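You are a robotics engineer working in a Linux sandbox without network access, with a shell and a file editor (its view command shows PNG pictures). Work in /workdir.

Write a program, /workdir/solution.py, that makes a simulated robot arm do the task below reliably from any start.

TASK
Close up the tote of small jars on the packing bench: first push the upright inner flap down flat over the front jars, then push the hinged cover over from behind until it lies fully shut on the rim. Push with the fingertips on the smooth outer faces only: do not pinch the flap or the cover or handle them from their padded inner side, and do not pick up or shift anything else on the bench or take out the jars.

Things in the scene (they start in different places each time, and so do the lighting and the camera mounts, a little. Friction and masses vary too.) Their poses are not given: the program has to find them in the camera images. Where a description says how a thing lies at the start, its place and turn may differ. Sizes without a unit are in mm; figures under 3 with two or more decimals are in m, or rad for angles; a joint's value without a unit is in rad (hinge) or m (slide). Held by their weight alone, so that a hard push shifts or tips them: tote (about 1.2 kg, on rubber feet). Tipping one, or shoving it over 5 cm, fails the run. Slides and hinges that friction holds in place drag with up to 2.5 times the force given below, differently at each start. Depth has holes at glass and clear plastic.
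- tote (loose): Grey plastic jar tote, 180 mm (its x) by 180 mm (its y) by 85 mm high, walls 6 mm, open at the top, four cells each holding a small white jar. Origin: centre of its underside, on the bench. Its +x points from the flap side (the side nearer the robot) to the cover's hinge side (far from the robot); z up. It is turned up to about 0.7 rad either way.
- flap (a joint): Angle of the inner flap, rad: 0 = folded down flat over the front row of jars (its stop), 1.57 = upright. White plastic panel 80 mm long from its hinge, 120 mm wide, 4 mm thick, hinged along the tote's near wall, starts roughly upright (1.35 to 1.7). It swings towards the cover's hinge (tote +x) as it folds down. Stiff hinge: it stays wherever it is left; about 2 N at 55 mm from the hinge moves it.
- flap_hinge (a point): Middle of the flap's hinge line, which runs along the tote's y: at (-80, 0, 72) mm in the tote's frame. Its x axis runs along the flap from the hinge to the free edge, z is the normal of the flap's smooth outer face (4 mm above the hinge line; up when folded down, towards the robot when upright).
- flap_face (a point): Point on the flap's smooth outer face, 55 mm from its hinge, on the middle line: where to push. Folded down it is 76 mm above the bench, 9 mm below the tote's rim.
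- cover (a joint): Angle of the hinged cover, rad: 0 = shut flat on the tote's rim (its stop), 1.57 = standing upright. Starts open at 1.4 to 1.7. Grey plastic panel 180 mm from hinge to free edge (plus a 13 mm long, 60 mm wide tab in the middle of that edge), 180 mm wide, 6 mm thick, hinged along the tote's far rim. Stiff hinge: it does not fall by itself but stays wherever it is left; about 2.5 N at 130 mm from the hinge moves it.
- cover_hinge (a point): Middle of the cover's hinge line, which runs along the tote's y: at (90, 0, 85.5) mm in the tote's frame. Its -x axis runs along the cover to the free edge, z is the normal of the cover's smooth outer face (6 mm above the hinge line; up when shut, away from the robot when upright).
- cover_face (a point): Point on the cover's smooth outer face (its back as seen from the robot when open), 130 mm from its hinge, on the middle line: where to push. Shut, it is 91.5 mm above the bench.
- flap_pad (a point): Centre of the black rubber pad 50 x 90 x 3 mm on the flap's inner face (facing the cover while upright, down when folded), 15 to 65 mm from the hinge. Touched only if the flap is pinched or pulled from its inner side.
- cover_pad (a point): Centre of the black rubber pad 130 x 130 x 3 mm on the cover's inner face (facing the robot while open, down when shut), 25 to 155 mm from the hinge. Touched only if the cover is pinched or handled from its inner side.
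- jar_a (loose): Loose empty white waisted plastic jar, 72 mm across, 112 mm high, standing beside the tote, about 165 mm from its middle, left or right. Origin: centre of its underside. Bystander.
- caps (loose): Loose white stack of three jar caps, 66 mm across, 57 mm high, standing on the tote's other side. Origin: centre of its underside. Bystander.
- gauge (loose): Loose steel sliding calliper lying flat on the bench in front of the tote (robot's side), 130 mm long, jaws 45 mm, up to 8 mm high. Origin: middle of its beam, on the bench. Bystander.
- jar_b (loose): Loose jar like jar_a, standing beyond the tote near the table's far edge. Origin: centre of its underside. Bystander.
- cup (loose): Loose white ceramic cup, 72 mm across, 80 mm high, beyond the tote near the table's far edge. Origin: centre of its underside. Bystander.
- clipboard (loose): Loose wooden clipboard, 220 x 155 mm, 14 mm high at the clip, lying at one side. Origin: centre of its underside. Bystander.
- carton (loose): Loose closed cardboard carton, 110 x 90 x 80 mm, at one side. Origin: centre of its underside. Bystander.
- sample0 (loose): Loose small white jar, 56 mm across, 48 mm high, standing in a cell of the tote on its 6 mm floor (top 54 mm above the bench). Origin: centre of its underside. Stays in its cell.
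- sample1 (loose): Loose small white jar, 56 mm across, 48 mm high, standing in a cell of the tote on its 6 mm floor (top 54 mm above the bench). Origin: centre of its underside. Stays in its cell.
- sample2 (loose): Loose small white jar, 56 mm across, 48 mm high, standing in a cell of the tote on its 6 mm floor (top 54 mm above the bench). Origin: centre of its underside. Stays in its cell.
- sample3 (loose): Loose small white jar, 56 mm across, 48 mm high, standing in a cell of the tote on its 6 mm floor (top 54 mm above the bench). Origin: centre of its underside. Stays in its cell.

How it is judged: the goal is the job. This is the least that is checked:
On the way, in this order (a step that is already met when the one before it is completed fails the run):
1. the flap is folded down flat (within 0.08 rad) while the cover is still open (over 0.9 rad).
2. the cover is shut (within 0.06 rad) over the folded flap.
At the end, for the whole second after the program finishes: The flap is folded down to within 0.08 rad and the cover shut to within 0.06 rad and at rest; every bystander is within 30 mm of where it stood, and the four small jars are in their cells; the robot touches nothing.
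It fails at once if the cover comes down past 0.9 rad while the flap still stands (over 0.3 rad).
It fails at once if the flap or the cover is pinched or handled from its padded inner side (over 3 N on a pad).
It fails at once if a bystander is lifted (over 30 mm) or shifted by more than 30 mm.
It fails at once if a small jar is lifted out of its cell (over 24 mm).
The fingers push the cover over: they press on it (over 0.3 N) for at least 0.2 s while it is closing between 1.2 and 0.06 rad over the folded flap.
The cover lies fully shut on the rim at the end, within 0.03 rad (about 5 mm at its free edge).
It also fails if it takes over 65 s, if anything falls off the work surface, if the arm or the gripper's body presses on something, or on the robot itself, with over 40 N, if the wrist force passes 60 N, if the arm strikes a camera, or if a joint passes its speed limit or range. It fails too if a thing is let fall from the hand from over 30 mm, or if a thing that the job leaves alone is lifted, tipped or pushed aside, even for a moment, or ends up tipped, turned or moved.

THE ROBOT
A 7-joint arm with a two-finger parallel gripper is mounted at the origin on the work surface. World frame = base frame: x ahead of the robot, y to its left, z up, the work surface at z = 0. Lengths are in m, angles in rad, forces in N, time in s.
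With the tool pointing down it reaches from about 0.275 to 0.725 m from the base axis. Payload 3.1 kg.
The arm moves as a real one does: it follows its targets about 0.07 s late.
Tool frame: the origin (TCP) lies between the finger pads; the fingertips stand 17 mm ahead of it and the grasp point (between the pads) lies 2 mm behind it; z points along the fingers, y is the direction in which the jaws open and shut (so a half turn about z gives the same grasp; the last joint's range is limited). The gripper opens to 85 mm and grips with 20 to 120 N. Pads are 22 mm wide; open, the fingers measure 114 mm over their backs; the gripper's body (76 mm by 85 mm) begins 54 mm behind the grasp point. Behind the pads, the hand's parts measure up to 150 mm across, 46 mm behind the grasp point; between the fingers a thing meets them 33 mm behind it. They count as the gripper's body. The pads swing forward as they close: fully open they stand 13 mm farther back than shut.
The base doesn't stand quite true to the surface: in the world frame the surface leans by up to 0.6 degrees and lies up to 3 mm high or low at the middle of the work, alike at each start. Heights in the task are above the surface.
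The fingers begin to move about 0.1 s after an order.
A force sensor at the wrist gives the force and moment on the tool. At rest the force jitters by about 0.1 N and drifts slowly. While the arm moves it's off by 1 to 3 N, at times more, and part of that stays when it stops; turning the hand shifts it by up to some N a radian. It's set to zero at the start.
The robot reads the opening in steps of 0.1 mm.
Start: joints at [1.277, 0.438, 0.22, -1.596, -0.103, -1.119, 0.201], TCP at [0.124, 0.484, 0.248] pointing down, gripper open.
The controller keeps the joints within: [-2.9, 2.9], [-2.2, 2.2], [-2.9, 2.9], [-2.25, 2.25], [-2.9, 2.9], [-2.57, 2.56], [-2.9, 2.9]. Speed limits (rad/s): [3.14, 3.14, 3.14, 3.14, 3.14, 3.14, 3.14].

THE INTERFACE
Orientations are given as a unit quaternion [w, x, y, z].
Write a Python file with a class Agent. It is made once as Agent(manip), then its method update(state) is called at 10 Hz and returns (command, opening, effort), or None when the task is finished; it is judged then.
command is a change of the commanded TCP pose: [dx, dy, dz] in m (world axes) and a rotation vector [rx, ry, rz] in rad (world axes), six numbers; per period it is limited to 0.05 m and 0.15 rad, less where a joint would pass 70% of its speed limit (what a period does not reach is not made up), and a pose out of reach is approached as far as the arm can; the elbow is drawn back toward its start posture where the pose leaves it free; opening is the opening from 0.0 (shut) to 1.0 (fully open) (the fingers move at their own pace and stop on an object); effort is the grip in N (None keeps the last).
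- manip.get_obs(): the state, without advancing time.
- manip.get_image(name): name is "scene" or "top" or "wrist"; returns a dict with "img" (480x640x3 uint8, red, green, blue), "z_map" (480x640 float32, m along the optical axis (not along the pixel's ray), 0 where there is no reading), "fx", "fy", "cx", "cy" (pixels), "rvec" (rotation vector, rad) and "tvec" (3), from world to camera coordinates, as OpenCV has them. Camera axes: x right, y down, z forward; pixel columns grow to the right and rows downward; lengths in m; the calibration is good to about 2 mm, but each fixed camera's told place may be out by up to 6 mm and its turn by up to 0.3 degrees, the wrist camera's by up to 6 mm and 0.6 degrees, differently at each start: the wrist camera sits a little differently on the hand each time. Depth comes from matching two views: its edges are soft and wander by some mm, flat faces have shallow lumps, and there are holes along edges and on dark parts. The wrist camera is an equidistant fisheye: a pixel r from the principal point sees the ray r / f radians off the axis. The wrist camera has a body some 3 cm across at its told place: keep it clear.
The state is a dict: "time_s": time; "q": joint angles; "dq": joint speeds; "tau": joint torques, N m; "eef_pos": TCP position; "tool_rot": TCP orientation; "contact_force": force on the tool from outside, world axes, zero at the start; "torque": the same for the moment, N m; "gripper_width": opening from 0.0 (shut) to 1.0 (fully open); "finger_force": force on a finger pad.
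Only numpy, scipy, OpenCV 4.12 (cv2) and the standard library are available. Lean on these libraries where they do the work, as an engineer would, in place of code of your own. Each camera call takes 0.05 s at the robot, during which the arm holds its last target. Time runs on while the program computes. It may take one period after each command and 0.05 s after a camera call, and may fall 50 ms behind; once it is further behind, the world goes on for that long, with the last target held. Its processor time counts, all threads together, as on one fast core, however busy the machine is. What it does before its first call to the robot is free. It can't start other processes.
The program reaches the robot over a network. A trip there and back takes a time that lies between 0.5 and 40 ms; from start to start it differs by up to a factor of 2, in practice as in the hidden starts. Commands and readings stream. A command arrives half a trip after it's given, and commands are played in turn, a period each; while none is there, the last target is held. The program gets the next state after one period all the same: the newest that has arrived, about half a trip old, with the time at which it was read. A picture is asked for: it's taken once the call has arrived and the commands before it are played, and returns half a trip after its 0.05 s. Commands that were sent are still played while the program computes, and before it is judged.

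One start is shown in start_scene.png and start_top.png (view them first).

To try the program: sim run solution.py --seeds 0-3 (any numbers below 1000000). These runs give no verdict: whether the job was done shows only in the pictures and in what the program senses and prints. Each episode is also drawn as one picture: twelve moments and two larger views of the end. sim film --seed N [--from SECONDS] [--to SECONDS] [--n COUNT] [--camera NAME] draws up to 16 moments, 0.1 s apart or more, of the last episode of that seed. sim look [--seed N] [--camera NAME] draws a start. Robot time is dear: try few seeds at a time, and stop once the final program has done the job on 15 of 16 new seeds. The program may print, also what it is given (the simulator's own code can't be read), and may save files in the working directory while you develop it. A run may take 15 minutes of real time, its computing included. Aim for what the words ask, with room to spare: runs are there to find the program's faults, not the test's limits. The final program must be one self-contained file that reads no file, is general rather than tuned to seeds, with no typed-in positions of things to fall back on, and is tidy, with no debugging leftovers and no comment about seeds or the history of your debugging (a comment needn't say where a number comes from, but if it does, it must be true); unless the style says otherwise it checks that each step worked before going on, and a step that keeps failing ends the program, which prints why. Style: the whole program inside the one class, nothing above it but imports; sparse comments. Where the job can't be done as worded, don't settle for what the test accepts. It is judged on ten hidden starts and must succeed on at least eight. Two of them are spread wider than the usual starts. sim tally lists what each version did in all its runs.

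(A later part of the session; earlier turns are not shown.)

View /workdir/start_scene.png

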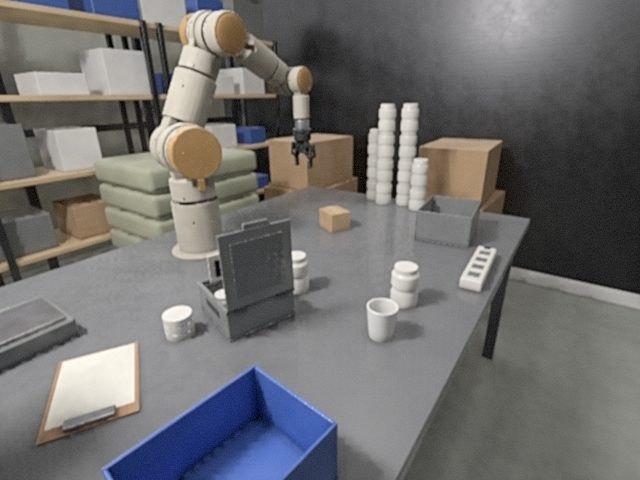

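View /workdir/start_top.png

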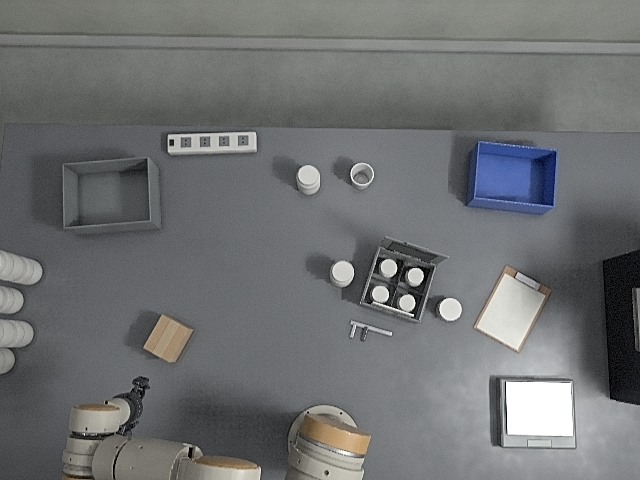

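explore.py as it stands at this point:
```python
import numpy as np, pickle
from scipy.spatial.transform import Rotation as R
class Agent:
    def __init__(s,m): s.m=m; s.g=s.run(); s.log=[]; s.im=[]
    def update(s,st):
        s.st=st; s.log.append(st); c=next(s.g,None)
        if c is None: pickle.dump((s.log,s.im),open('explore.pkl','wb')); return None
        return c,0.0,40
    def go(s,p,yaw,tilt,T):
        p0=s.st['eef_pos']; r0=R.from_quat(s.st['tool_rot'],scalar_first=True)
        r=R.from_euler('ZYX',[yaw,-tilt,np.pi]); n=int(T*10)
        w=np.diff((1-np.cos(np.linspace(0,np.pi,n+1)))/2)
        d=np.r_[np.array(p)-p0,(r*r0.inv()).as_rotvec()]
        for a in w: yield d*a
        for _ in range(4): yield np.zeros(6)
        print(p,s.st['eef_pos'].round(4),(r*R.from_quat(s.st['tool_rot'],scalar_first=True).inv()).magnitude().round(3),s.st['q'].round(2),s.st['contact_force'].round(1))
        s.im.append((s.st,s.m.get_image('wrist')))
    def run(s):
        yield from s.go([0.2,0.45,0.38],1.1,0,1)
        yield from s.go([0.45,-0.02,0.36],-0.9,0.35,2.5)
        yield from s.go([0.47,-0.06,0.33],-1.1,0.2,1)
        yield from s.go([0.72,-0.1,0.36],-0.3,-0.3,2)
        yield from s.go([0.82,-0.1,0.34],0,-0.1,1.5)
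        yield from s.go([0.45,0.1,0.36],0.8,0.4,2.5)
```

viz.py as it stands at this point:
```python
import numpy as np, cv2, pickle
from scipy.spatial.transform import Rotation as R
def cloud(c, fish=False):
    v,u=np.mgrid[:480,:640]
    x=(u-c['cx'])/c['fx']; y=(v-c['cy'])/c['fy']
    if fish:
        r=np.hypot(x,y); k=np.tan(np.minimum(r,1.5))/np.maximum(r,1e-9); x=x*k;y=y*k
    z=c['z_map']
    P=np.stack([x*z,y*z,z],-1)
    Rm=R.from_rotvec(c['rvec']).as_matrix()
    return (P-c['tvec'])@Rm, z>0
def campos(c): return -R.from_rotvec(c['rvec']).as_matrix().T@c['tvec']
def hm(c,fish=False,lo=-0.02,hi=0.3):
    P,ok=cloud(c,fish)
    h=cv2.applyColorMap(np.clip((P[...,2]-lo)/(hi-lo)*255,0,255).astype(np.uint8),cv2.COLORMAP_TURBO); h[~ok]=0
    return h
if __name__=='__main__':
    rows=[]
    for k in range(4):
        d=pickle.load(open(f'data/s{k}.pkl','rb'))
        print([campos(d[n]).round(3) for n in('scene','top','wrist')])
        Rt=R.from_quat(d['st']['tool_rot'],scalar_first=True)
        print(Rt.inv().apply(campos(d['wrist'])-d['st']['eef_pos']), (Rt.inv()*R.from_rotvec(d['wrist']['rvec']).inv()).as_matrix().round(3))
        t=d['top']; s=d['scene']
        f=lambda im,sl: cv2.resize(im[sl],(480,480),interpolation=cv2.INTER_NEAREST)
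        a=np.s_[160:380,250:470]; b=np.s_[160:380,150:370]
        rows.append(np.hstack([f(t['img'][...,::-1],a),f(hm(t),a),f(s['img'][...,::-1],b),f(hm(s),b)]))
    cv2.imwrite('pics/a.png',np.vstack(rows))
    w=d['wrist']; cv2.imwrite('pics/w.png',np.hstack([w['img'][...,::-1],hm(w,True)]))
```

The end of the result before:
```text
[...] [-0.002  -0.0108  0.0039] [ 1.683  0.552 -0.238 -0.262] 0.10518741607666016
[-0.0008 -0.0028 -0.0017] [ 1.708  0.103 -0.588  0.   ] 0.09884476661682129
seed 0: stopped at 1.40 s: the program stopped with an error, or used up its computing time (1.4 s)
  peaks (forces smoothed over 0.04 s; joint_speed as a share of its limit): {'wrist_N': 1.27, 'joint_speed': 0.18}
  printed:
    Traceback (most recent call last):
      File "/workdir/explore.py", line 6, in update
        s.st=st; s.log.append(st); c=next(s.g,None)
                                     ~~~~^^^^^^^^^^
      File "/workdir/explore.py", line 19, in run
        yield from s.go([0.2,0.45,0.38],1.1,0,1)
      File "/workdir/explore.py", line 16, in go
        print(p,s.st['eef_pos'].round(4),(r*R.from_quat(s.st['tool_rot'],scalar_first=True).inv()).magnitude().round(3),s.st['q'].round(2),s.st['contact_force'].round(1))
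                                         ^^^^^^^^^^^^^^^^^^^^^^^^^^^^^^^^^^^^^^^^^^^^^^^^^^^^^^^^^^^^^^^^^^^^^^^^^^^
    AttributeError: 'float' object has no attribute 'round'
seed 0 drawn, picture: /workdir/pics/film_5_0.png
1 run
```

```bash
cd /workdir; sed -i 's/\.magnitude()\.round(3)/.magnitude()/; s/\[0.45,-0.02,0.36\]/[0.56,-0.08,0.36]/; s/\[0.47,-0.06,0.33\]/[0.58,-0.14,0.33]/' explore.py; sim run explore.py --seeds 0
cat > kin.py <<'E'
import pickle, numpy as np
from scipy.spatial.transform import Rotation as R
from scipy.optimize import least_squares
log,im=pickle.load(open('explore.pkl','rb'))
Q=np.array([s['q'] for s in log]); P=np.array([s['eef_pos'] for s in log]); RR=R.from_quat([s['tool_rot'] for s in log],scalar_first=True)
def fk(q,L):
    r=R.identity(len(q)); p=np.zeros((len(q),3))
    for i,(ax,s) in enumerate(zip('zyzyzyz',(1,1,1,-1,1,-1,1))):
        p=p+r.apply(L[i]); r=r*R.from_euler(ax,s*q[:,i])
    return p+r.apply(L[7]),r
def mk(x):
    L=np.zeros((8,3)); L[1,2]=x[0]; L[3]=x[4],x[5],x[1]; L[5]=x[6],x[7],x[2]; L[7,2]=x[3]; L[1,0]=x[8]; L[6,0]=x[9]; return L
f=least_squares(lambda x:(fk(Q,mk(x))[0]-P).ravel(),[.36,.4,.4,.3,0,0,0,0,0,0])
print(f.x.round(4),np.abs(f.fun).max()); print((fk(Q,mk(f.x))[1].inv()*RR).as_rotvec()[::20].round(3))
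E
python3 kin.py
python3 -c "
from viz import *
log,im=pickle.load(open('explore.pkl','rb'))
cv2.imwrite('pics/w.png',np.vstack([np.hstack([w['img'][...,::-1],hm(w,True)]) for s,w in im[1:4]]))"
```

View /workdir/pics/w.png

```text
seed 0: ran (14.68 s)
  peaks (forces smoothed over 0.04 s; joint_speed as a share of its limit): {'wrist_N': 3.54, 'joint_speed': 0.71}
  printed:
    [0.2, 0.45, 0.38] [0.2004 0.4514 0.3809] 0.003123519266709345 [ 1.11  0.34  0.23 -1.33 -0.07 -1.48  0.23] [ 0.3  0.1 -0. ]
    [0.56, -0.08, 0.36] [ 0.5611 -0.081   0.3586] 0.0039073274118221835 [ 0.25  0.48 -0.2  -1.36 -0.22 -1.12  1.06] [ 0.4 -2.1  0.1]
    [0.58, -0.14, 0.33] [ 0.5798 -0.1396  0.329 ] 0.0022365835257714987 [-0.06  0.58  0.02 -1.19 -0.19 -1.29  1.1 ] [ 0.5 -2.3  0. ]
    [0.72, -0.1, 0.36] [ 0.6467 -0.0976  0.3102] 0.17098248561149687 [-0.5   1.08  1.84 -0.54 -1.45 -2.33  0.6 ] [ 1.1 -2.1 -0.1]
    [0.82, -0.1, 0.34] [ 0.7169 -0.0942  0.3148] 0.10272395143791314 [-0.47  1.06  1.82 -0.53 -1.5  -2.13  0.15] [ 1.  -1.3 -0. ]
    [0.45, 0.1, 0.36] [0.4481 0.0992 0.3628] 0.010625459333248198 [-0.62 -0.14  0.79 -1.95  0.39 -0.98 -0.78] [ 0.8 -0.5  0.2]
seed 0 drawn, picture: /workdir/pics/film_6_0.png
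1 run
[ 0.4372  0.3455  0.3017  0.3048 -0.0262 -0.0872  0.0655  0.0145  0.0205
 -0.1024] 0.1371530511465902
[[ 0.    -0.     3.141]
 [ 0.    -0.     3.141]
 [ 0.     0.     3.141]
 [-0.     0.     3.141]
 [ 0.    -0.     3.141]
 [-0.    -0.     3.141]
 [ 0.    -0.     3.141]]
```

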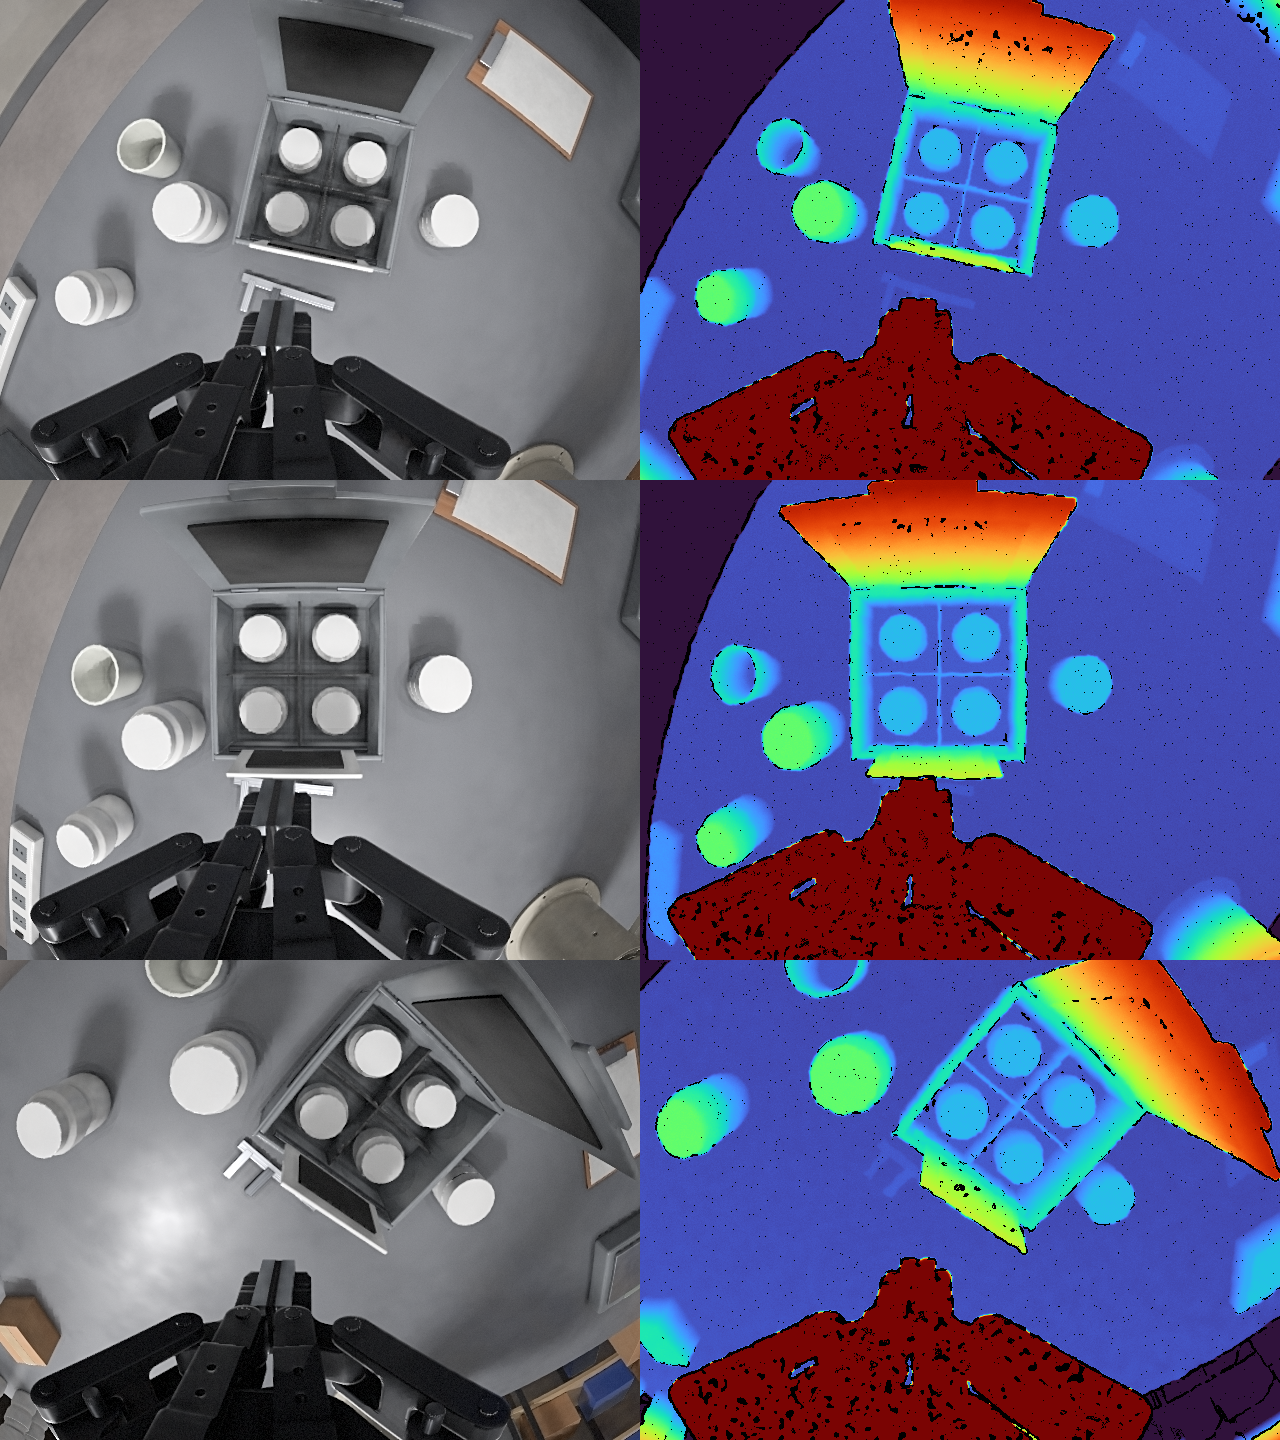

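```bash
cd /workdir; cat >> kin.py <<'E'
f=least_squares(lambda x:np.r_[(fk(Q,x.reshape(8,3))[0]-P).ravel(),1e-3*x],np.zeros(24))
print(f.x.reshape(8,3).round(4),np.abs(f.fun).max())
for s in log[55:115:2]: print(round(s['time_s'],1),s['q'].round(2),s['eef_pos'].round(3))
E
python3 kin.py
```

```text
[ 0.4372  0.3455  0.3017  0.3048 -0.0262 -0.0872  0.0655  0.0145  0.0205
 -0.1024] 0.1371530511465902
[[ 0.    -0.     3.141]
 [ 0.    -0.     3.141]
 [ 0.     0.     3.141]
 [-0.     0.     3.141]
 [ 0.    -0.     3.141]
 [-0.    -0.     3.141]
 [ 0.    -0.     3.141]]
[[ 0.     -0.      0.183 ]
 [ 0.      0.0597  0.183 ]
 [-0.      0.0597  0.2083]
 [ 0.     -0.0497  0.2083]
 [-0.     -0.0497  0.1634]
 [-0.     -0.037   0.1634]
 [ 0.     -0.037   0.1716]
 [-0.      0.      0.1716]] 0.00020834490093686137
5.7 [-0.05  0.58  0.   -1.18 -0.18 -1.29  1.09] [ 0.58  -0.139  0.33 ]
5.8 [-0.06  0.58  0.02 -1.19 -0.19 -1.29  1.1 ] [ 0.58  -0.14   0.329]
6.1 [-0.07  0.57  0.04 -1.19 -0.2  -1.3   1.1 ] [ 0.579 -0.14   0.33 ]
6.3 [-0.11  0.58  0.09 -1.14 -0.21 -1.35  1.06] [ 0.587 -0.138  0.336]
6.5 [-0.16  0.62  0.18 -1.04 -0.22 -1.44  0.99] [ 0.6   -0.134  0.338]
6.7 [-0.21  0.69  0.29 -0.87 -0.26 -1.59  0.89] [ 0.618 -0.13   0.342]
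6.9 [-0.24  0.82  0.49 -0.58 -0.39 -1.83  0.77] [ 0.639 -0.126  0.348]
7.1 [-0.3   0.92  0.9  -0.4  -0.72 -2.04  0.73] [ 0.654 -0.119  0.335]
7.3 [-0.41  0.97  1.34 -0.47 -1.06 -2.16  0.74] [ 0.654 -0.114  0.321]
7.5 [-0.46  1.05  1.74 -0.46 -1.44 -2.29  0.65] [ 0.653 -0.109  0.314]
7.7 [-0.49  1.07  1.83 -0.52 -1.47 -2.32  0.63] [ 0.649 -0.104  0.312]
7.9 [-0.5   1.08  1.84 -0.53 -1.46 -2.33  0.61] [ 0.647 -0.101  0.311]
8.1 [-0.5   1.08  1.84 -0.54 -1.46 -2.33  0.6 ] [ 0.646 -0.1    0.31 ]
8.3 [-0.5   1.08  1.84 -0.54 -1.45 -2.33  0.6 ] [ 0.647 -0.098  0.31 ]
8.6 [-0.49  1.08  1.84 -0.54 -1.45 -2.33  0.6 ] [ 0.647 -0.096  0.31 ]
8.8 [-0.49  1.08  1.84 -0.54 -1.46 -2.31  0.55] [ 0.654 -0.094  0.309]
9.0 [-0.45  1.08  1.81 -0.48 -1.49 -2.28  0.44] [ 0.664 -0.093  0.304]
9.2 [-0.43  1.07  1.78 -0.45 -1.51 -2.23  0.32] [ 0.677 -0.092  0.307]
9.4 [-0.42  1.06  1.78 -0.44 -1.52 -2.19  0.24] [ 0.691 -0.093  0.311]
9.6 [-0.44  1.06  1.8  -0.49 -1.52 -2.16  0.19] [ 0.705 -0.092  0.313]
9.8 [-0.47  1.06  1.82 -0.54 -1.51 -2.14  0.17] [ 0.714 -0.094  0.315]
10.0 [-0.47  1.06  1.82 -0.54 -1.51 -2.13  0.15] [ 0.717 -0.093  0.315]
10.2 [-0.47  1.06  1.82 -0.54 -1.51 -2.13  0.15] [ 0.717 -0.094  0.315]
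10.5 [-0.48  1.06  1.82 -0.55 -1.49 -2.12  0.17] [ 0.717 -0.093  0.315]
10.7 [-0.59  1.03  1.79 -0.78 -1.3  -2.07  0.31] [ 0.714 -0.089  0.315]
10.9 [-0.69  0.95  1.71 -1.   -1.09 -1.96  0.41] [ 0.701 -0.082  0.319]
11.1 [-0.79  0.84  1.65 -1.21 -0.9  -1.8   0.45] [ 0.68  -0.067  0.323]
11.3 [-0.88  0.71  1.62 -1.41 -0.74 -1.62  0.43] [ 0.654 -0.047  0.328]
11.5 [-0.98  0.55  1.61 -1.59 -0.57 -1.43  0.36] [ 0.623 -0.025  0.333]
11.7 [-1.09  0.37  1.62 -1.74 -0.38 -1.24  0.22] [ 0.589 -0.002  0.338]
```

```bash
cd /workdir; python3 -c "
from viz import *
log,im=pickle.load(open('explore.pkl','rb'))
st,w=im[1]
P,ok=cloud(w,True); P=P[ok]
T=R.from_quat(st['tool_rot'],scalar_first=True).inv().apply(P-st['eef_pos'])
T=T[(T[:,2]<0.03)&(np.abs(T[:,:2]).max(1)<0.09)]
for z in np.arange(0.025,-0.1,-0.005):
    k=(T[:,2]<z)&(T[:,2]>z-0.005)
    if k.sum()>5: print(round(z*1000),k.sum(),(np.percentile(T[k,0],[5,50,95])*1000).round(1),(np.percentile(T[k,1],[1,99])*1000).round(1))
print([ (round(s['time_s'],2),round(s['gripper_width'],3),round(s['finger_force'],1)) for s in log[:20]])
"
```

View /workdir/pics/film_6_0.png

```text
25 23 [-61.1  -9.5   2.4] [-84.4  40. ]
20 35 [-42.5  -0.    5.6] [-18.4  35.1]
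15 60 [-27.2   4.4   7.7] [-66.2  44.8]
10 246 [-16.8   7.9   8.6] [-72.8  34.5]
5 383 [2.8 7.4 8.5] [-24.3  23.5]
0 444 [-11.1   7.3   8.6] [-48.6  39.4]
-5 510 [-7.9  5.4  8.5] [-38.5  42.4]
-10 538 [-5.3  6.3  8.6] [-46.3  28.9]
-15 451 [-5.8  8.   9. ] [-45.6  37.6]
-20 719 [-12.    6.7   8.9] [-51.8  48.7]
-25 795 [-7.8  8.7 10.8] [-36.7  41.4]
-30 1874 [-9.9  8.9 10.6] [-39.3  38.1]
-35 2990 [-10.5   8.8  10.4] [-34.1  40. ]
-40 3870 [-10.6   5.7   9.9] [-35.7  41.5]
-45 2509 [-11.    8.7  12.1] [-39.6  48. ]
-50 3330 [-9.7  9.4 14.6] [-43.2  51.2]
-55 4699 [-8.2  8.9 14.6] [-46.6  53.9]
-60 4939 [-5.9  9.  14.8] [-49.9  58. ]
-65 5026 [ 1.5  9.2 14.8] [-53.2  61.6]
-70 6650 [ 1.5  8.8 14.9] [-54.9  62.6]
-75 4493 [ 1.6  9.  17.1] [-55.4  61. ]
-80 1741 [ 1.9 16.5 17.8] [-48.5  21.2]
-85 10 [16.4 17.3 18.5] [-15.2  -9.3]
[(0.0, 1.0, 0.0), (0.09, 1.0, 0.0), (0.19, 0.897, 0.0), (0.29, 0.735, 0.0), (0.39, 0.56, 0.0), (0.49, 0.377, 0.0), (0.59, 0.19, 0.0), (0.69, 0.014, 0.0), (0.79, 0.0, 0.0), (0.89, 0.0, 0.0), (0.99, 0.0, 0.0), (1.09, 0.0, 0.0), (1.19, 0.0, 0.0), (1.29, 0.0, 0.0), (1.39, 0.0, 0.0), (1.57, 0.0, 0.0), (1.67, 0.0, 0.0), (1.77, 0.0, 0.0), (1.87, 0.0, 0.0), (1.97, 0.0, 0.0)]
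```

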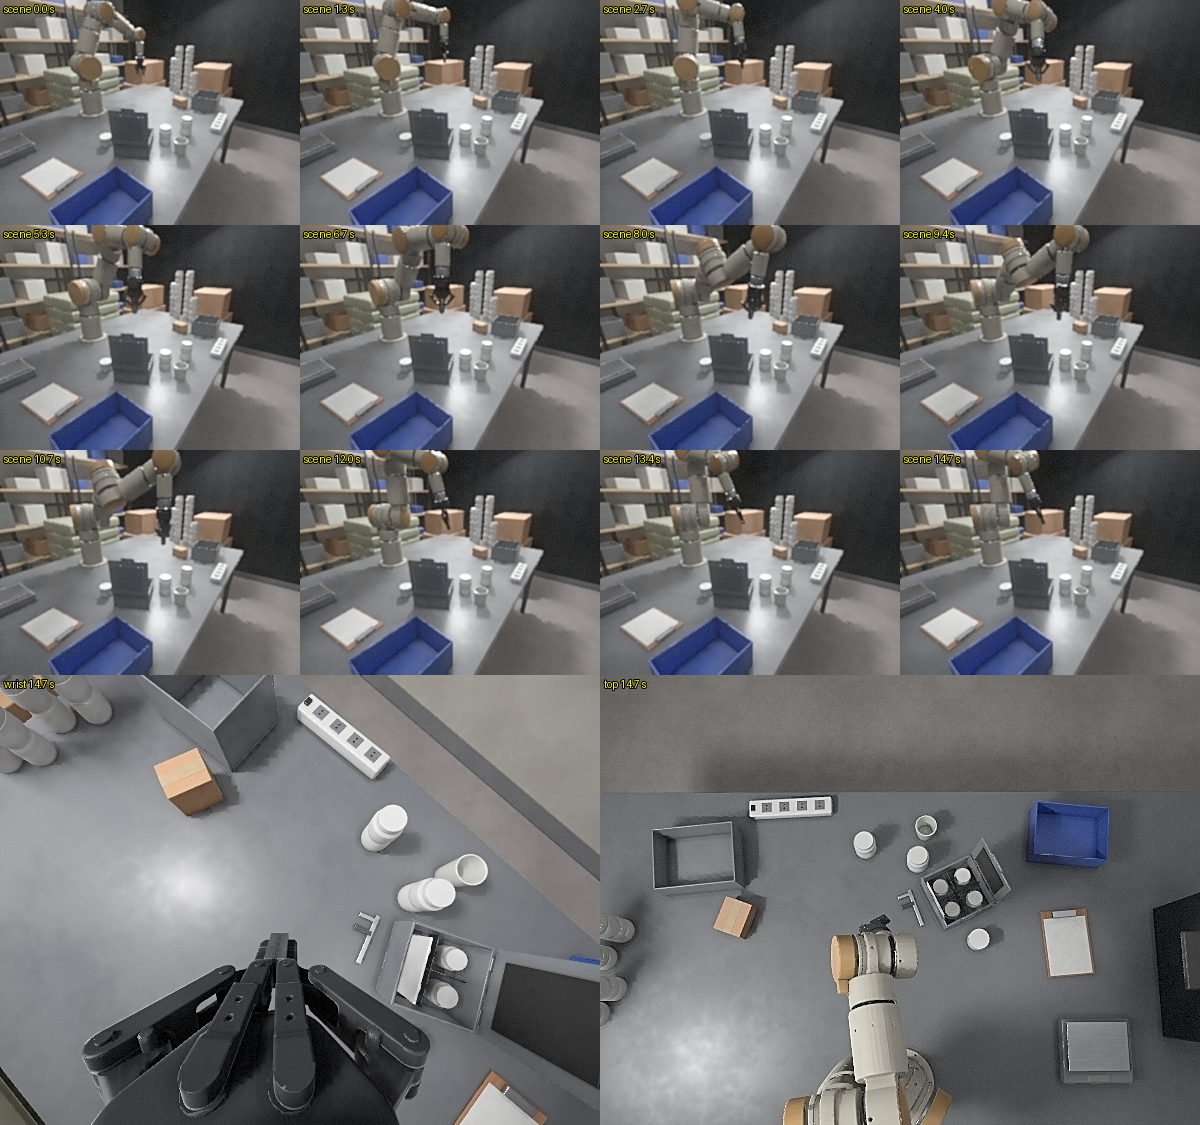

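```bash
cd /workdir; cat > solution.py <<'E'
from types import SimpleNamespace

import cv2
import numpy as np
from scipy.optimize import least_squares
from scipy.spatial.transform import Rotation, Slerp


class Agent:
    """Folds the tote's flap, then shuts its cover, pushing with the closed fingertips.

    A pose is (fingertip position, tool rotation) in the world; panel geometry is in the tote's frame.
    """

    # swing: sign of tote x along the lowered panel; push: fingertip radius at first touch and at the end.
    FLAP = SimpleNamespace(name="flap", hinge=np.array([-0.080, 0, 0.072]), swing=1, length=0.080, tab=0.0,
                           width=0.120, thickness=0.004, push=(0.063, 0.056), down=0.05)
    COVER = SimpleNamespace(name="cover", hinge=np.array([0.090, 0, 0.0855]), swing=-1, length=0.180, tab=0.013,
                            width=0.180, thickness=0.006, push=(0.170, 0.130), down=0.02)

    TIP = np.array([0, 0, 0.017])
    SHOULDER = np.array([0, 0, 0.366])
    WRIST_TO_TIP = 0.360
    REACH = (0.360, 0.695)  # shoulder to wrist, short of a folded or straight elbow
    # Closed hand: height above the tips, half size along tool x, half size along tool y.
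    HAND = np.array([[0, 0.011, 0.008], [0.037, 0.011, 0.014], [0.042, 0.014, 0.020],
                     [0.065, 0.020, 0.045], [0.073, 0.038, 0.063]])

    GRIP = 25.0
    BACK_TILT = 0.3  # keeps the wrist camera away from the open cover
    SAFE_HEIGHT = 0.315
    STANDOFF = 0.020
    CREEP_GAP = 0.010
    STOP_FORCE = 12.0
    BUMP_FORCE = 18.0
    TRIES = 3
    LAST_START = 48.0

    class Failure(Exception):
        pass

    def __init__(self, manip):
        self.manip = manip
        self.state = None
        self.target = None
        self.force_zero = np.zeros(3)
        self.frame = None
        self.angle = {}
        self.steps = self.run()

    def update(self, state):
        self.state = state
        try:
            command = next(self.steps, None)
        except self.Failure as why:
            print(f"stopped: {why}")
            return None
        return None if command is None else (command, 0.0, self.GRIP)

    # ---- task ----

    def run(self):
        self.find_tote()
        yield from self.settle()
        yield from self.swing_to(self.view_pose())
        yield from self.inspect([self.FLAP, self.COVER])
        yield from self.close(self.FLAP, [self.FLAP, self.COVER])
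        yield from self.close(self.COVER, [self.COVER])
        print("done: flap folded, cover shut")

    def close(self, panel, visible):
        for _ in range(self.TRIES):
            if self.state["time_s"] > self.LAST_START:
                raise self.Failure(f"no time left to push the {panel.name}")
            yield from self.push(panel)
            yield from self.inspect(visible)
            if self.angle[panel.name] < panel.down:
                return
        raise self.Failure(f"the {panel.name} is still at {self.angle[panel.name]:.2f} rad after {self.TRIES} pushes")

    def push(self, panel):
        start = self.angle[panel.name]
        end = min(start, self.CREEP_GAP / panel.push[1])
        standoff = self.touch_pose(panel, start, self.STANDOFF)
        hover = self.to_tote(standoff[0])
        hover[2] = panel.hinge[2] + panel.length + panel.tab + 0.035
        hover = self.reachable_pose(hover, self.wanted_tilt(panel, start))
        arc = [self.touch_pose(panel, a) for a in np.linspace(start, end, 25)]

        yield from self.move([hover], 0.25)
        yield from self.arrive(hover)
        blocked = yield from self.follow([standoff], 0.08, self.STOP_FORCE)
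        if blocked:
            print(f"{panel.name}: touched something on the way in")
            yield from self.follow([hover], 0.08)
        else:
            yield from self.arrive(standoff)
            blocked = yield from self.follow(arc, 0.07, self.BUMP_FORCE)
            if blocked:
                print(f"{panel.name}: blocked part way")
            else:
                yield from self.press_home(panel)
            normal = self.panel_axes(panel, end)[:, 2]
            yield from self.follow([(self.target[0] + self.frame[1].apply(0.02 * normal), self.target[1])], 0.08)
        yield from self.move([self.view_pose()], 0.25)

    def press_home(self, panel):
        step = 0.0007
        up = self.frame[1].apply([0, 0, 1.0])
        for _ in range(int(2.5 * self.CREEP_GAP / step)):
            if self.force() @ up > self.STOP_FORCE:
                return
            yield self.command((self.target[0] - step * up, self.target[1]))
        print(f"{panel.name}: did not feel its stop")

    # ---- planning ----

    def to_tote(self, points):
        return self.frame[1].inv().apply(points - self.frame[0])

    def view_pose(self):
        return self.reachable_pose(np.array([-0.07, 0, self.SAFE_HEIGHT]), self.BACK_TILT)

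    @staticmethod
    def panel_axes(panel, angle):
        """Columns: hinge to free edge, along the hinge, outer normal."""
        c, s = np.cos(angle), np.sin(angle)
        return np.array([[panel.swing * c, 0, -panel.swing * s], [0, 1, 0], [s, 0, c]])

    def wanted_tilt(self, panel, angle):
        return self.BACK_TILT if panel is self.FLAP else min(0.0, 1.35 - angle)

    def reachable_pose(self, tip, tilt):
        """Pose at a tote point, fingers tilted towards tote +x as nearly as reach allows; leans sideways to help."""
        origin, turn = self.frame
        arm = tip - self.to_tote(self.SHOULDER)

        def cost(p):
            axis = np.array([np.sin(p[0]), np.sin(p[1]) * np.cos(p[0]), -np.cos(p[1]) * np.cos(p[0])])
            reach = np.linalg.norm(arm - self.WRIST_TO_TIP * axis)
            return [p[0] - tilt, 0.4 * p[1], 60 * (reach - np.clip(reach, *self.REACH))]

        pitch, lean = least_squares(cost, [tilt, 0.0], bounds=([-0.6, -0.45], [0.9, 0.45]), xtol=1e-4).x
        return origin + turn.apply(tip), turn * Rotation.from_euler("XYX", [lean, -pitch, np.pi])

    def touch_pose(self, panel, angle, gap=0.0):
        """Pose with the fingertips `gap` off the panel's outer face.

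        The push point slides towards the hinge as the panel falls, so that friction holds the tote down.
        """
        radius = np.interp(angle, [0.6, 1.7], panel.push[::-1])
        axes = self.panel_axes(panel, angle)
        heights = np.arange(0, self.HAND[-1, 0], 0.001)
        half = np.c_[np.interp(heights, *self.HAND.T[[0, 1]]), np.interp(heights, *self.HAND.T[[0, 2]]), -heights]
        outline = np.vstack([half * [sx, sy, 1] for sx in (-1, 1) for sy in (-1, 1)])
        offset = 0.01
        for _ in range(2):
            tip = panel.hinge + axes @ [radius, 0, panel.thickness + offset + gap]
            rotation = self.reachable_pose(tip, self.wanted_tilt(panel, angle))[1]
            local = (self.frame[1].inv() * rotation).apply(outline) @ axes
            offset = -local[local[:, 0] + radius < panel.length + panel.tab, 2].min()
        tip = panel.hinge + axes @ [radius, 0, panel.thickness + offset + gap]
        return self.frame[0] + self.frame[1].apply(tip), rotation

    # ---- motion ----

    def force(self):
        return self.state["contact_force"] - self.force_zero

    def command(self, pose):
        (p0, r0), (p1, r1) = self.target, pose
        self.target = pose
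        return np.r_[p1 - r1.apply(self.TIP) - p0 + r0.apply(self.TIP), (r1 * r0.inv()).as_rotvec()]

    def settle(self):
        """Comes to rest in free space, then takes the measured pose and force as the references."""
        for _ in range(3):
            yield np.zeros(6)
        rotation = Rotation.from_quat(self.state["tool_rot"], scalar_first=True)
        self.target = self.state["eef_pos"] + rotation.apply(self.TIP), rotation
        self.force_zero = np.array(self.state["contact_force"])

    def follow(self, poses, speed, limit=np.inf):
        """Runs through the poses with eased ends; returns True if the force limit cut it short."""
        poses = [self.target] + poses
        tips = np.array([p for p, _ in poses])
        rotations = Rotation.concatenate([r for _, r in poses])
        turns = (rotations[1:] * rotations[:-1].inv()).magnitude()
        durations = np.maximum(np.linalg.norm(np.diff(tips, axis=0), axis=1) / speed, turns / (0.3 + 2 * speed))
        knots = np.r_[0, np.cumsum(durations + 1e-6)]
        slerp = Slerp(knots, rotations)
        count = int(knots[-1] / 0.1) + 4
        pace = np.minimum(np.minimum(np.arange(count) + 1, count - np.arange(count)), 4)
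        for t in np.cumsum(pace) / pace.sum() * knots[-1]:
            if np.linalg.norm(self.force()) > limit:
                return True
            yield self.command((np.array([np.interp(t, knots, c) for c in tips.T]), slerp(t)))
        return False

    def move(self, poses, speed):
        before = self.target
        if (yield from self.follow(poses, speed, self.BUMP_FORCE)):
            back = before[0] - self.target[0]
            yield from self.follow([(self.target[0] + 0.02 * back / max(np.linalg.norm(back), 0.02), self.target[1])], 0.08)
            raise self.Failure("unexpected contact in a free move")

    def arrive(self, pose):
        for _ in range(self.TRIES):
            yield from self.settle()
            miss = np.linalg.norm(pose[0] - self.target[0])
            if miss < 0.004 and (pose[1] * self.target[1].inv()).magnitude() < 0.04:
                return
            yield from self.move([pose], 0.1)
        raise self.Failure(f"the arm cannot reach {np.round(pose[0], 3)}")

    def swing_to(self, pose):
        """Rises, then goes round the base rather than past it."""
        tip, rotation = self.target
        share = np.linspace(0, 1, 13)[1:]
        radius = np.interp(share, [0, 1], [np.hypot(*tip[:2]), np.hypot(*pose[0][:2])])
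        bearing = np.interp(share, [0, 1], [np.arctan2(tip[1], tip[0]), np.arctan2(pose[0][1], pose[0][0])])
        height = np.interp(share, [0, 0.25], [tip[2], pose[0][2]])
        slerp = Slerp([0, 1], Rotation.concatenate([rotation, pose[1]]))
        tips = np.c_[radius * np.cos(bearing), radius * np.sin(bearing), height]
        yield from self.move([(p, slerp(s)) for p, s in zip(tips, share)], 0.3)

    # ---- perception ----

    def cloud(self, camera):
        shot = self.manip.get_image(camera)
        v, u = np.nonzero(shot["z_map"] > 0)
        rays = np.c_[(u - shot["cx"]) / shot["fx"], (v - shot["cy"]) / shot["fy"]]
        if camera == "wrist":
            off_axis = np.maximum(np.linalg.norm(rays, axis=1, keepdims=True), 1e-9)
            rays *= np.tan(off_axis) / off_axis
        points = np.c_[rays, np.ones(len(u))] * shot["z_map"][v, u, None]
        return (points - np.ravel(shot["tvec"])) @ Rotation.from_rotvec(np.ravel(shot["rvec"])).as_matrix()

    def bench_plane(self, points):
        """(a, b, c) of the surface z = a x + b y + c."""
        points = points[np.abs(points[:, 2]) < 0.03][::11]
        if len(points) < 200:
            raise self.Failure("the bench is not visible")
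        basis = np.c_[points[:, :2], np.ones(len(points))]
        plane = np.array([0, 0, np.median(points[:, 2])])
        for band in (0.015, 0.008, 0.005, 0.004):
            near = np.abs(basis @ plane - points[:, 2]) < band
            plane = np.linalg.lstsq(basis[near], points[near, 2], rcond=None)[0]
        return plane

    @staticmethod
    def frame_on(plane, x, y, yaw):
        lean = Rotation.from_rotvec([plane[1], -plane[0], 0])
        return np.array([x, y, plane @ [x, y, 1]]), lean * Rotation.from_euler("z", yaw)

    def find_tote(self):
        """Rough pose from the fixed cameras: the rim and jars give the square, the raised panels its heading."""
        cell, corner, shape = 0.005, np.array([0.1, -0.7]), (180, 280)
        for _ in range(self.TRIES):
            top, scene = self.cloud("top"), self.cloud("scene")
            index = np.floor((top[:, :2] - corner) / cell).astype(int)
            inside = np.all((index >= 0) & (index < shape), axis=1)
            top, index = top[inside], index[inside]
            plane = self.bench_plane(top)
            heights = np.full(shape, -1.0)
            np.maximum.at(heights, tuple(index.T), top[:, 2] - top[:, :2] @ plane[:2] - plane[2])
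            raised = np.where(heights > -1, np.clip(heights / 0.05, 0, 1), 0.5).astype(np.float32)

            a, b = np.mgrid[-32:33, -32:33] * cell
            found = []
            for yaw in np.radians(np.arange(0, 90, 3)):
                x, y = np.abs(a * np.cos(yaw) + b * np.sin(yaw)), np.abs(b * np.cos(yaw) - a * np.sin(yaw))
                ring = np.maximum(x, y)
                rim, outside = (ring > 0.08) & (ring < 0.09), (ring > 0.10) & (ring < 0.115)
                jars = np.hypot(x - 0.042, y - 0.042) < 0.022
                template = (rim / rim.sum() + jars / jars.sum()) / 2 - outside / outside.sum()
                score = cv2.matchTemplate(raised, template.astype(np.float32), cv2.TM_CCORR)
                peak = np.array(np.unravel_index(score.argmax(), score.shape))
                found.append((score.max(), *(corner + (peak + 32.5) * cell), yaw))

            points = np.vstack([top, scene])
            points = points[(points[:, 2] > 0.1) & (points[:, 2] < 0.3)]
            score, x, y, yaw = max(found)
            frames = [self.frame_on(plane, x, y, yaw + k * np.pi / 2) for k in range(4)]
            votes = []
            for origin, turn in frames:
                px, py, pz = turn.inv().apply(points - origin).T
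                cover = (np.abs(px - 0.092) < 0.045) & (pz > 0.17)
                flap = (np.abs(px + 0.078) < 0.025) & (np.abs(pz - 0.14) < 0.02)
                votes.append(np.sum((cover | flap) & (np.abs(py) < 0.045)))
            if score > 0.45 and max(votes) > 20:
                self.frame = frames[np.argmax(votes)]
                return
        raise self.Failure("no open tote found on the bench")

    def box_distance(self, points, eye, low, high):
        """Distance from each point to the faces of a box that look towards the eye."""
        beyond = np.maximum(np.maximum(low - points, points - high), 0) ** 2
        total = beyond.sum(axis=1)
        best = np.full(len(points), 1.0)
        for k in range(3):
            if not low[k] <= eye[k] <= high[k]:
                face = high[k] if eye[k] > high[k] else low[k]
                best = np.minimum(best, total - beyond[:, k] + (points[:, k] - face) ** 2)
        return np.sqrt(np.maximum(best, 0))

    def panel_distance(self, points, eye, panel, angle):
        axes = self.panel_axes(panel, angle)
        return self.box_distance((points - panel.hinge) @ axes, (eye - panel.hinge) @ axes,
                                 np.array([0, -panel.width / 2, 0]),
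                                 np.array([panel.length, panel.width / 2, panel.thickness]))

    def wall_distance(self, points, eye):
        walls = [((-90, -90, 0), (-84, 90, 85)), ((84, -90, 0), (90, 90, 85)),
                 ((-90, -90, 0), (90, -84, 85)), ((-90, 84, 0), (90, 90, 85))]
        return np.min([self.box_distance(points, eye, *(np.array(w) / 1000)) for w in walls], axis=0)

    def inspect(self, panels):
        """Measures the tote's pose and the panels' angles with the wrist camera."""
        for _ in range(self.TRIES):
            yield from self.arrive(self.view_pose())
            if self.fit_tote(panels):
                origin, turn = self.frame
                angles = ", ".join(f"{p.name} {self.angle[p.name]:.3f}" for p in panels)
                print(f"{self.state['time_s']:.1f} s: tote at {np.round(origin, 3)}, "
                      f"turned {turn.as_euler('ZYX')[0]:.3f}; {angles}")
                return
        raise self.Failure("the wrist view does not match the tote")

    def fit_tote(self, panels):
        points = self.cloud("wrist")
        eye = self.target[0] + self.target[1].apply([0.079, 0.018, -0.142])
        plane = self.bench_plane(points[np.linalg.norm(points[:, :2] - self.frame[0][:2], axis=1) < 0.25])
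        guess = np.r_[self.frame[0][:2], self.frame[1].as_euler("ZYX")[0]]

        def in_tote(p, world):
            origin, turn = self.frame_on(plane, *p[:3])
            return (world - origin) @ turn.as_matrix()

        local = in_tote(guess, points)
        points = points[np.all((local > [-0.12, -0.112, 0.062]) & (local < [0.14, 0.112, 0.27]), axis=1)]
        if len(points) < 2000:
            return False
        voxels = np.floor(points / 0.005).astype(np.int64) @ [1 << 40, 1 << 20, 1]
        _, member, count = np.unique(voxels, return_inverse=True, return_counts=True)
        points = np.column_stack([np.bincount(member, c) / count for c in points.T])[count > 2]

        def distances(p):
            local, origin = in_tote(p, points), in_tote(p, eye)
            return np.array([self.wall_distance(local, origin)]
                            + [self.panel_distance(local, origin, *pa) for pa in zip(panels, p[3:])])

        local, origin = in_tote(guess, points), in_tote(guess, eye)
        sweep = np.arange(0, 1.95, 0.05)
        angles = [min(sweep, key=lambda a: np.minimum(self.panel_distance(local, origin, panel, a), 0.015).sum())
                  for panel in panels]
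        fit = np.r_[guess, angles]
        for scale in (0.006, 0.002):
            fit = least_squares(lambda p: np.r_[distances(p).min(axis=0), 0.3 * (p[:3] - guess) * [1, 1, 0.1]], fit,
                                loss="cauchy", f_scale=scale, x_scale=[1, 1] + [10] * (len(fit) - 2), max_nfev=15).x
        near = distances(fit) < 0.005
        if near.any(axis=0).mean() < 0.75 or near[1:].sum(axis=1).min() < 30:
            return False
        self.frame = self.frame_on(plane, *fit[:3])
        self.angle.update({panel.name: angle for panel, angle in zip(panels, fit[3:])})
        return True
E
cat > off.py <<'E'
import pickle, numpy as np, time
from solution import *
class M:
    def get_image(s,n): return s.d[n]
m=M()
for k in range(4):
    m.d=pickle.load(open(f'data/s{k}.pkl','rb')); a=Agent(m); t=time.process_time(); a.find_tote()
    print(a.frame[0].round(3),a.frame[1].as_euler('ZYX').round(3),time.process_time()-t)
    for P in (a.FLAP,a.COVER):
        for ang in (1.7,1.4,1.0,0.1):
            p,r=a.touch_pose(P,ang); ax=(a.frame[1].inv()*r).apply([0,0,1.])
            print('  ',P.name,ang,a.to_tote(p).round(3),ax.round(2),np.linalg.norm(p-r.apply([0,0,.36])-a.SHOULDER).round(3))
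m.d=pickle.load(open(f'data/s1.pkl','rb')); log,im=pickle.load(open('explore.pkl','rb'))
for st,w in im[1:4]:
    a=Agent(m); a.find_tote(); m.d['wrist']=w; a.state=st; list(a.settle()); t=time.process_time()
    print(a.fit_tote([a.FLAP,a.COVER]),a.frame[0].round(4),a.frame[1].as_euler('ZYX').round(3),a.angle,time.process_time()-t)
E
OMP_NUM_THREADS=1 python3 off.py
```

```text
[ 0.598 -0.137  0.01 ] [-0.838 -0.008 -0.002] 0.09334035699999993
   flap 1.7 [-0.103  0.     0.133] [ 0.3  -0.   -0.96] 0.472
   flap 1.4 [-0.083 -0.     0.135] [ 0.3  -0.   -0.96] 0.484
   flap 1.0 [-0.058 -0.     0.127] [ 0.3  -0.   -0.96] 0.499
   flap 0.1 [-0.025 -0.     0.084] [ 0.3  -0.   -0.96] 0.514
   cover 1.7 [0.132 0.    0.252] [-0.    0.43 -0.9 ] 0.695
   cover 1.4 [0.08  0.    0.245] [-0.01  0.16 -0.99] 0.695
   cover 1.0 [0.025 0.    0.215] [ 0. -0. -1.] 0.668
   cover 0.1 [-0.039  0.     0.106] [ 0. -0. -1.] 0.59
[ 0.617 -0.192  0.006] [-1.152 -0.006 -0.002] 0.07260843400000005
   flap 1.7 [-0.103  0.     0.133] [ 0.3  -0.   -0.96] 0.545
   flap 1.4 [-0.083 -0.     0.135] [ 0.3  -0.   -0.96] 0.553
   flap 1.0 [-0.058  0.     0.127] [ 0.3  -0.   -0.96] 0.563
   flap 0.1 [-0.025 -0.     0.084] [ 0.3  -0.   -0.96] 0.572
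   cover 1.7 [ 0.131 -0.     0.252] [-0.05  0.43 -0.9 ] 0.695
   cover 1.4 [0.08  0.    0.245] [-0.01  0.21 -0.98] 0.695
   cover 1.0 [ 0.025 -0.     0.215] [ 0.  0. -1.] 0.695
   cover 0.1 [-0.039  0.     0.106] [ 0. -0. -1.] 0.63
[ 0.552 -0.237  0.005] [-0.262 -0.003 -0.01 ] 0.064287502
   flap 1.7 [-0.103  0.     0.133] [ 0.3  -0.   -0.96] 0.41
   flap 1.4 [-0.083 -0.     0.135] [ 0.3  -0.   -0.96] 0.429
   flap 1.0 [-0.058  0.     0.127] [ 0.3  -0.   -0.96] 0.451
   flap 0.1 [-0.025 -0.     0.084] [ 0.3  -0.   -0.96] 0.475
   cover 1.7 [0.138 0.    0.251] [ 0.21 -0.25 -0.95] 0.696
   cover 1.4 [0.08  0.    0.245] [ 0.07 -0.08 -0.99] 0.695
   cover 1.0 [0.025 0.    0.215] [ 0. -0. -1.] 0.659
   cover 0.1 [-0.039  0.     0.106] [ 0. -0. -1.] 0.571
[ 0.473  0.298 -0.003] [ 0.995  0.002 -0.001] 0.06879586999999998
   flap 1.7 [-0.103 -0.     0.133] [ 0.3  -0.   -0.96] 0.394
   flap 1.4 [-0.083 -0.     0.135] [ 0.3  -0.   -0.96] 0.41
   flap 1.0 [-0.058 -0.     0.127] [ 0.3  -0.   -0.96] 0.428
   flap 0.1 [-0.025 -0.     0.084] [ 0.3  -0.   -0.96] 0.447
   cover 1.7 [0.131 0.    0.252] [-0.06 -0.43 -0.9 ] 0.695
   cover 1.4 [0.079 0.    0.245] [-0.05 -0.   -1.  ] 0.691
   cover 1.0 [0.025 0.    0.215] [ 0. -0. -1.] 0.617
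   cover 0.1 [-0.039 -0.     0.106] [ 0. -0. -1.] 0.533
True [ 0.6048 -0.1859  0.0056] [-1.101e+00 -3.000e-03 -1.000e-03] {'flap': np.float64(1.6058663504226605), 'cover': np.float64(1.631505627480158)} 0.11612301399999991
True [ 0.6055 -0.1863  0.006 ] [-1.103e+00 -4.000e-03  1.000e-03] {'flap': np.float64(1.5874356425264706), 'cover': np.float64(1.6267040208041583)} 0.13063475000000002
True [ 0.6017 -0.1874  0.0053] [-1.117  0.007 -0.002] {'flap': np.float64(1.5805807145432889), 'cover': np.float64(1.6263052517808314)} 0.14511606700000002
```

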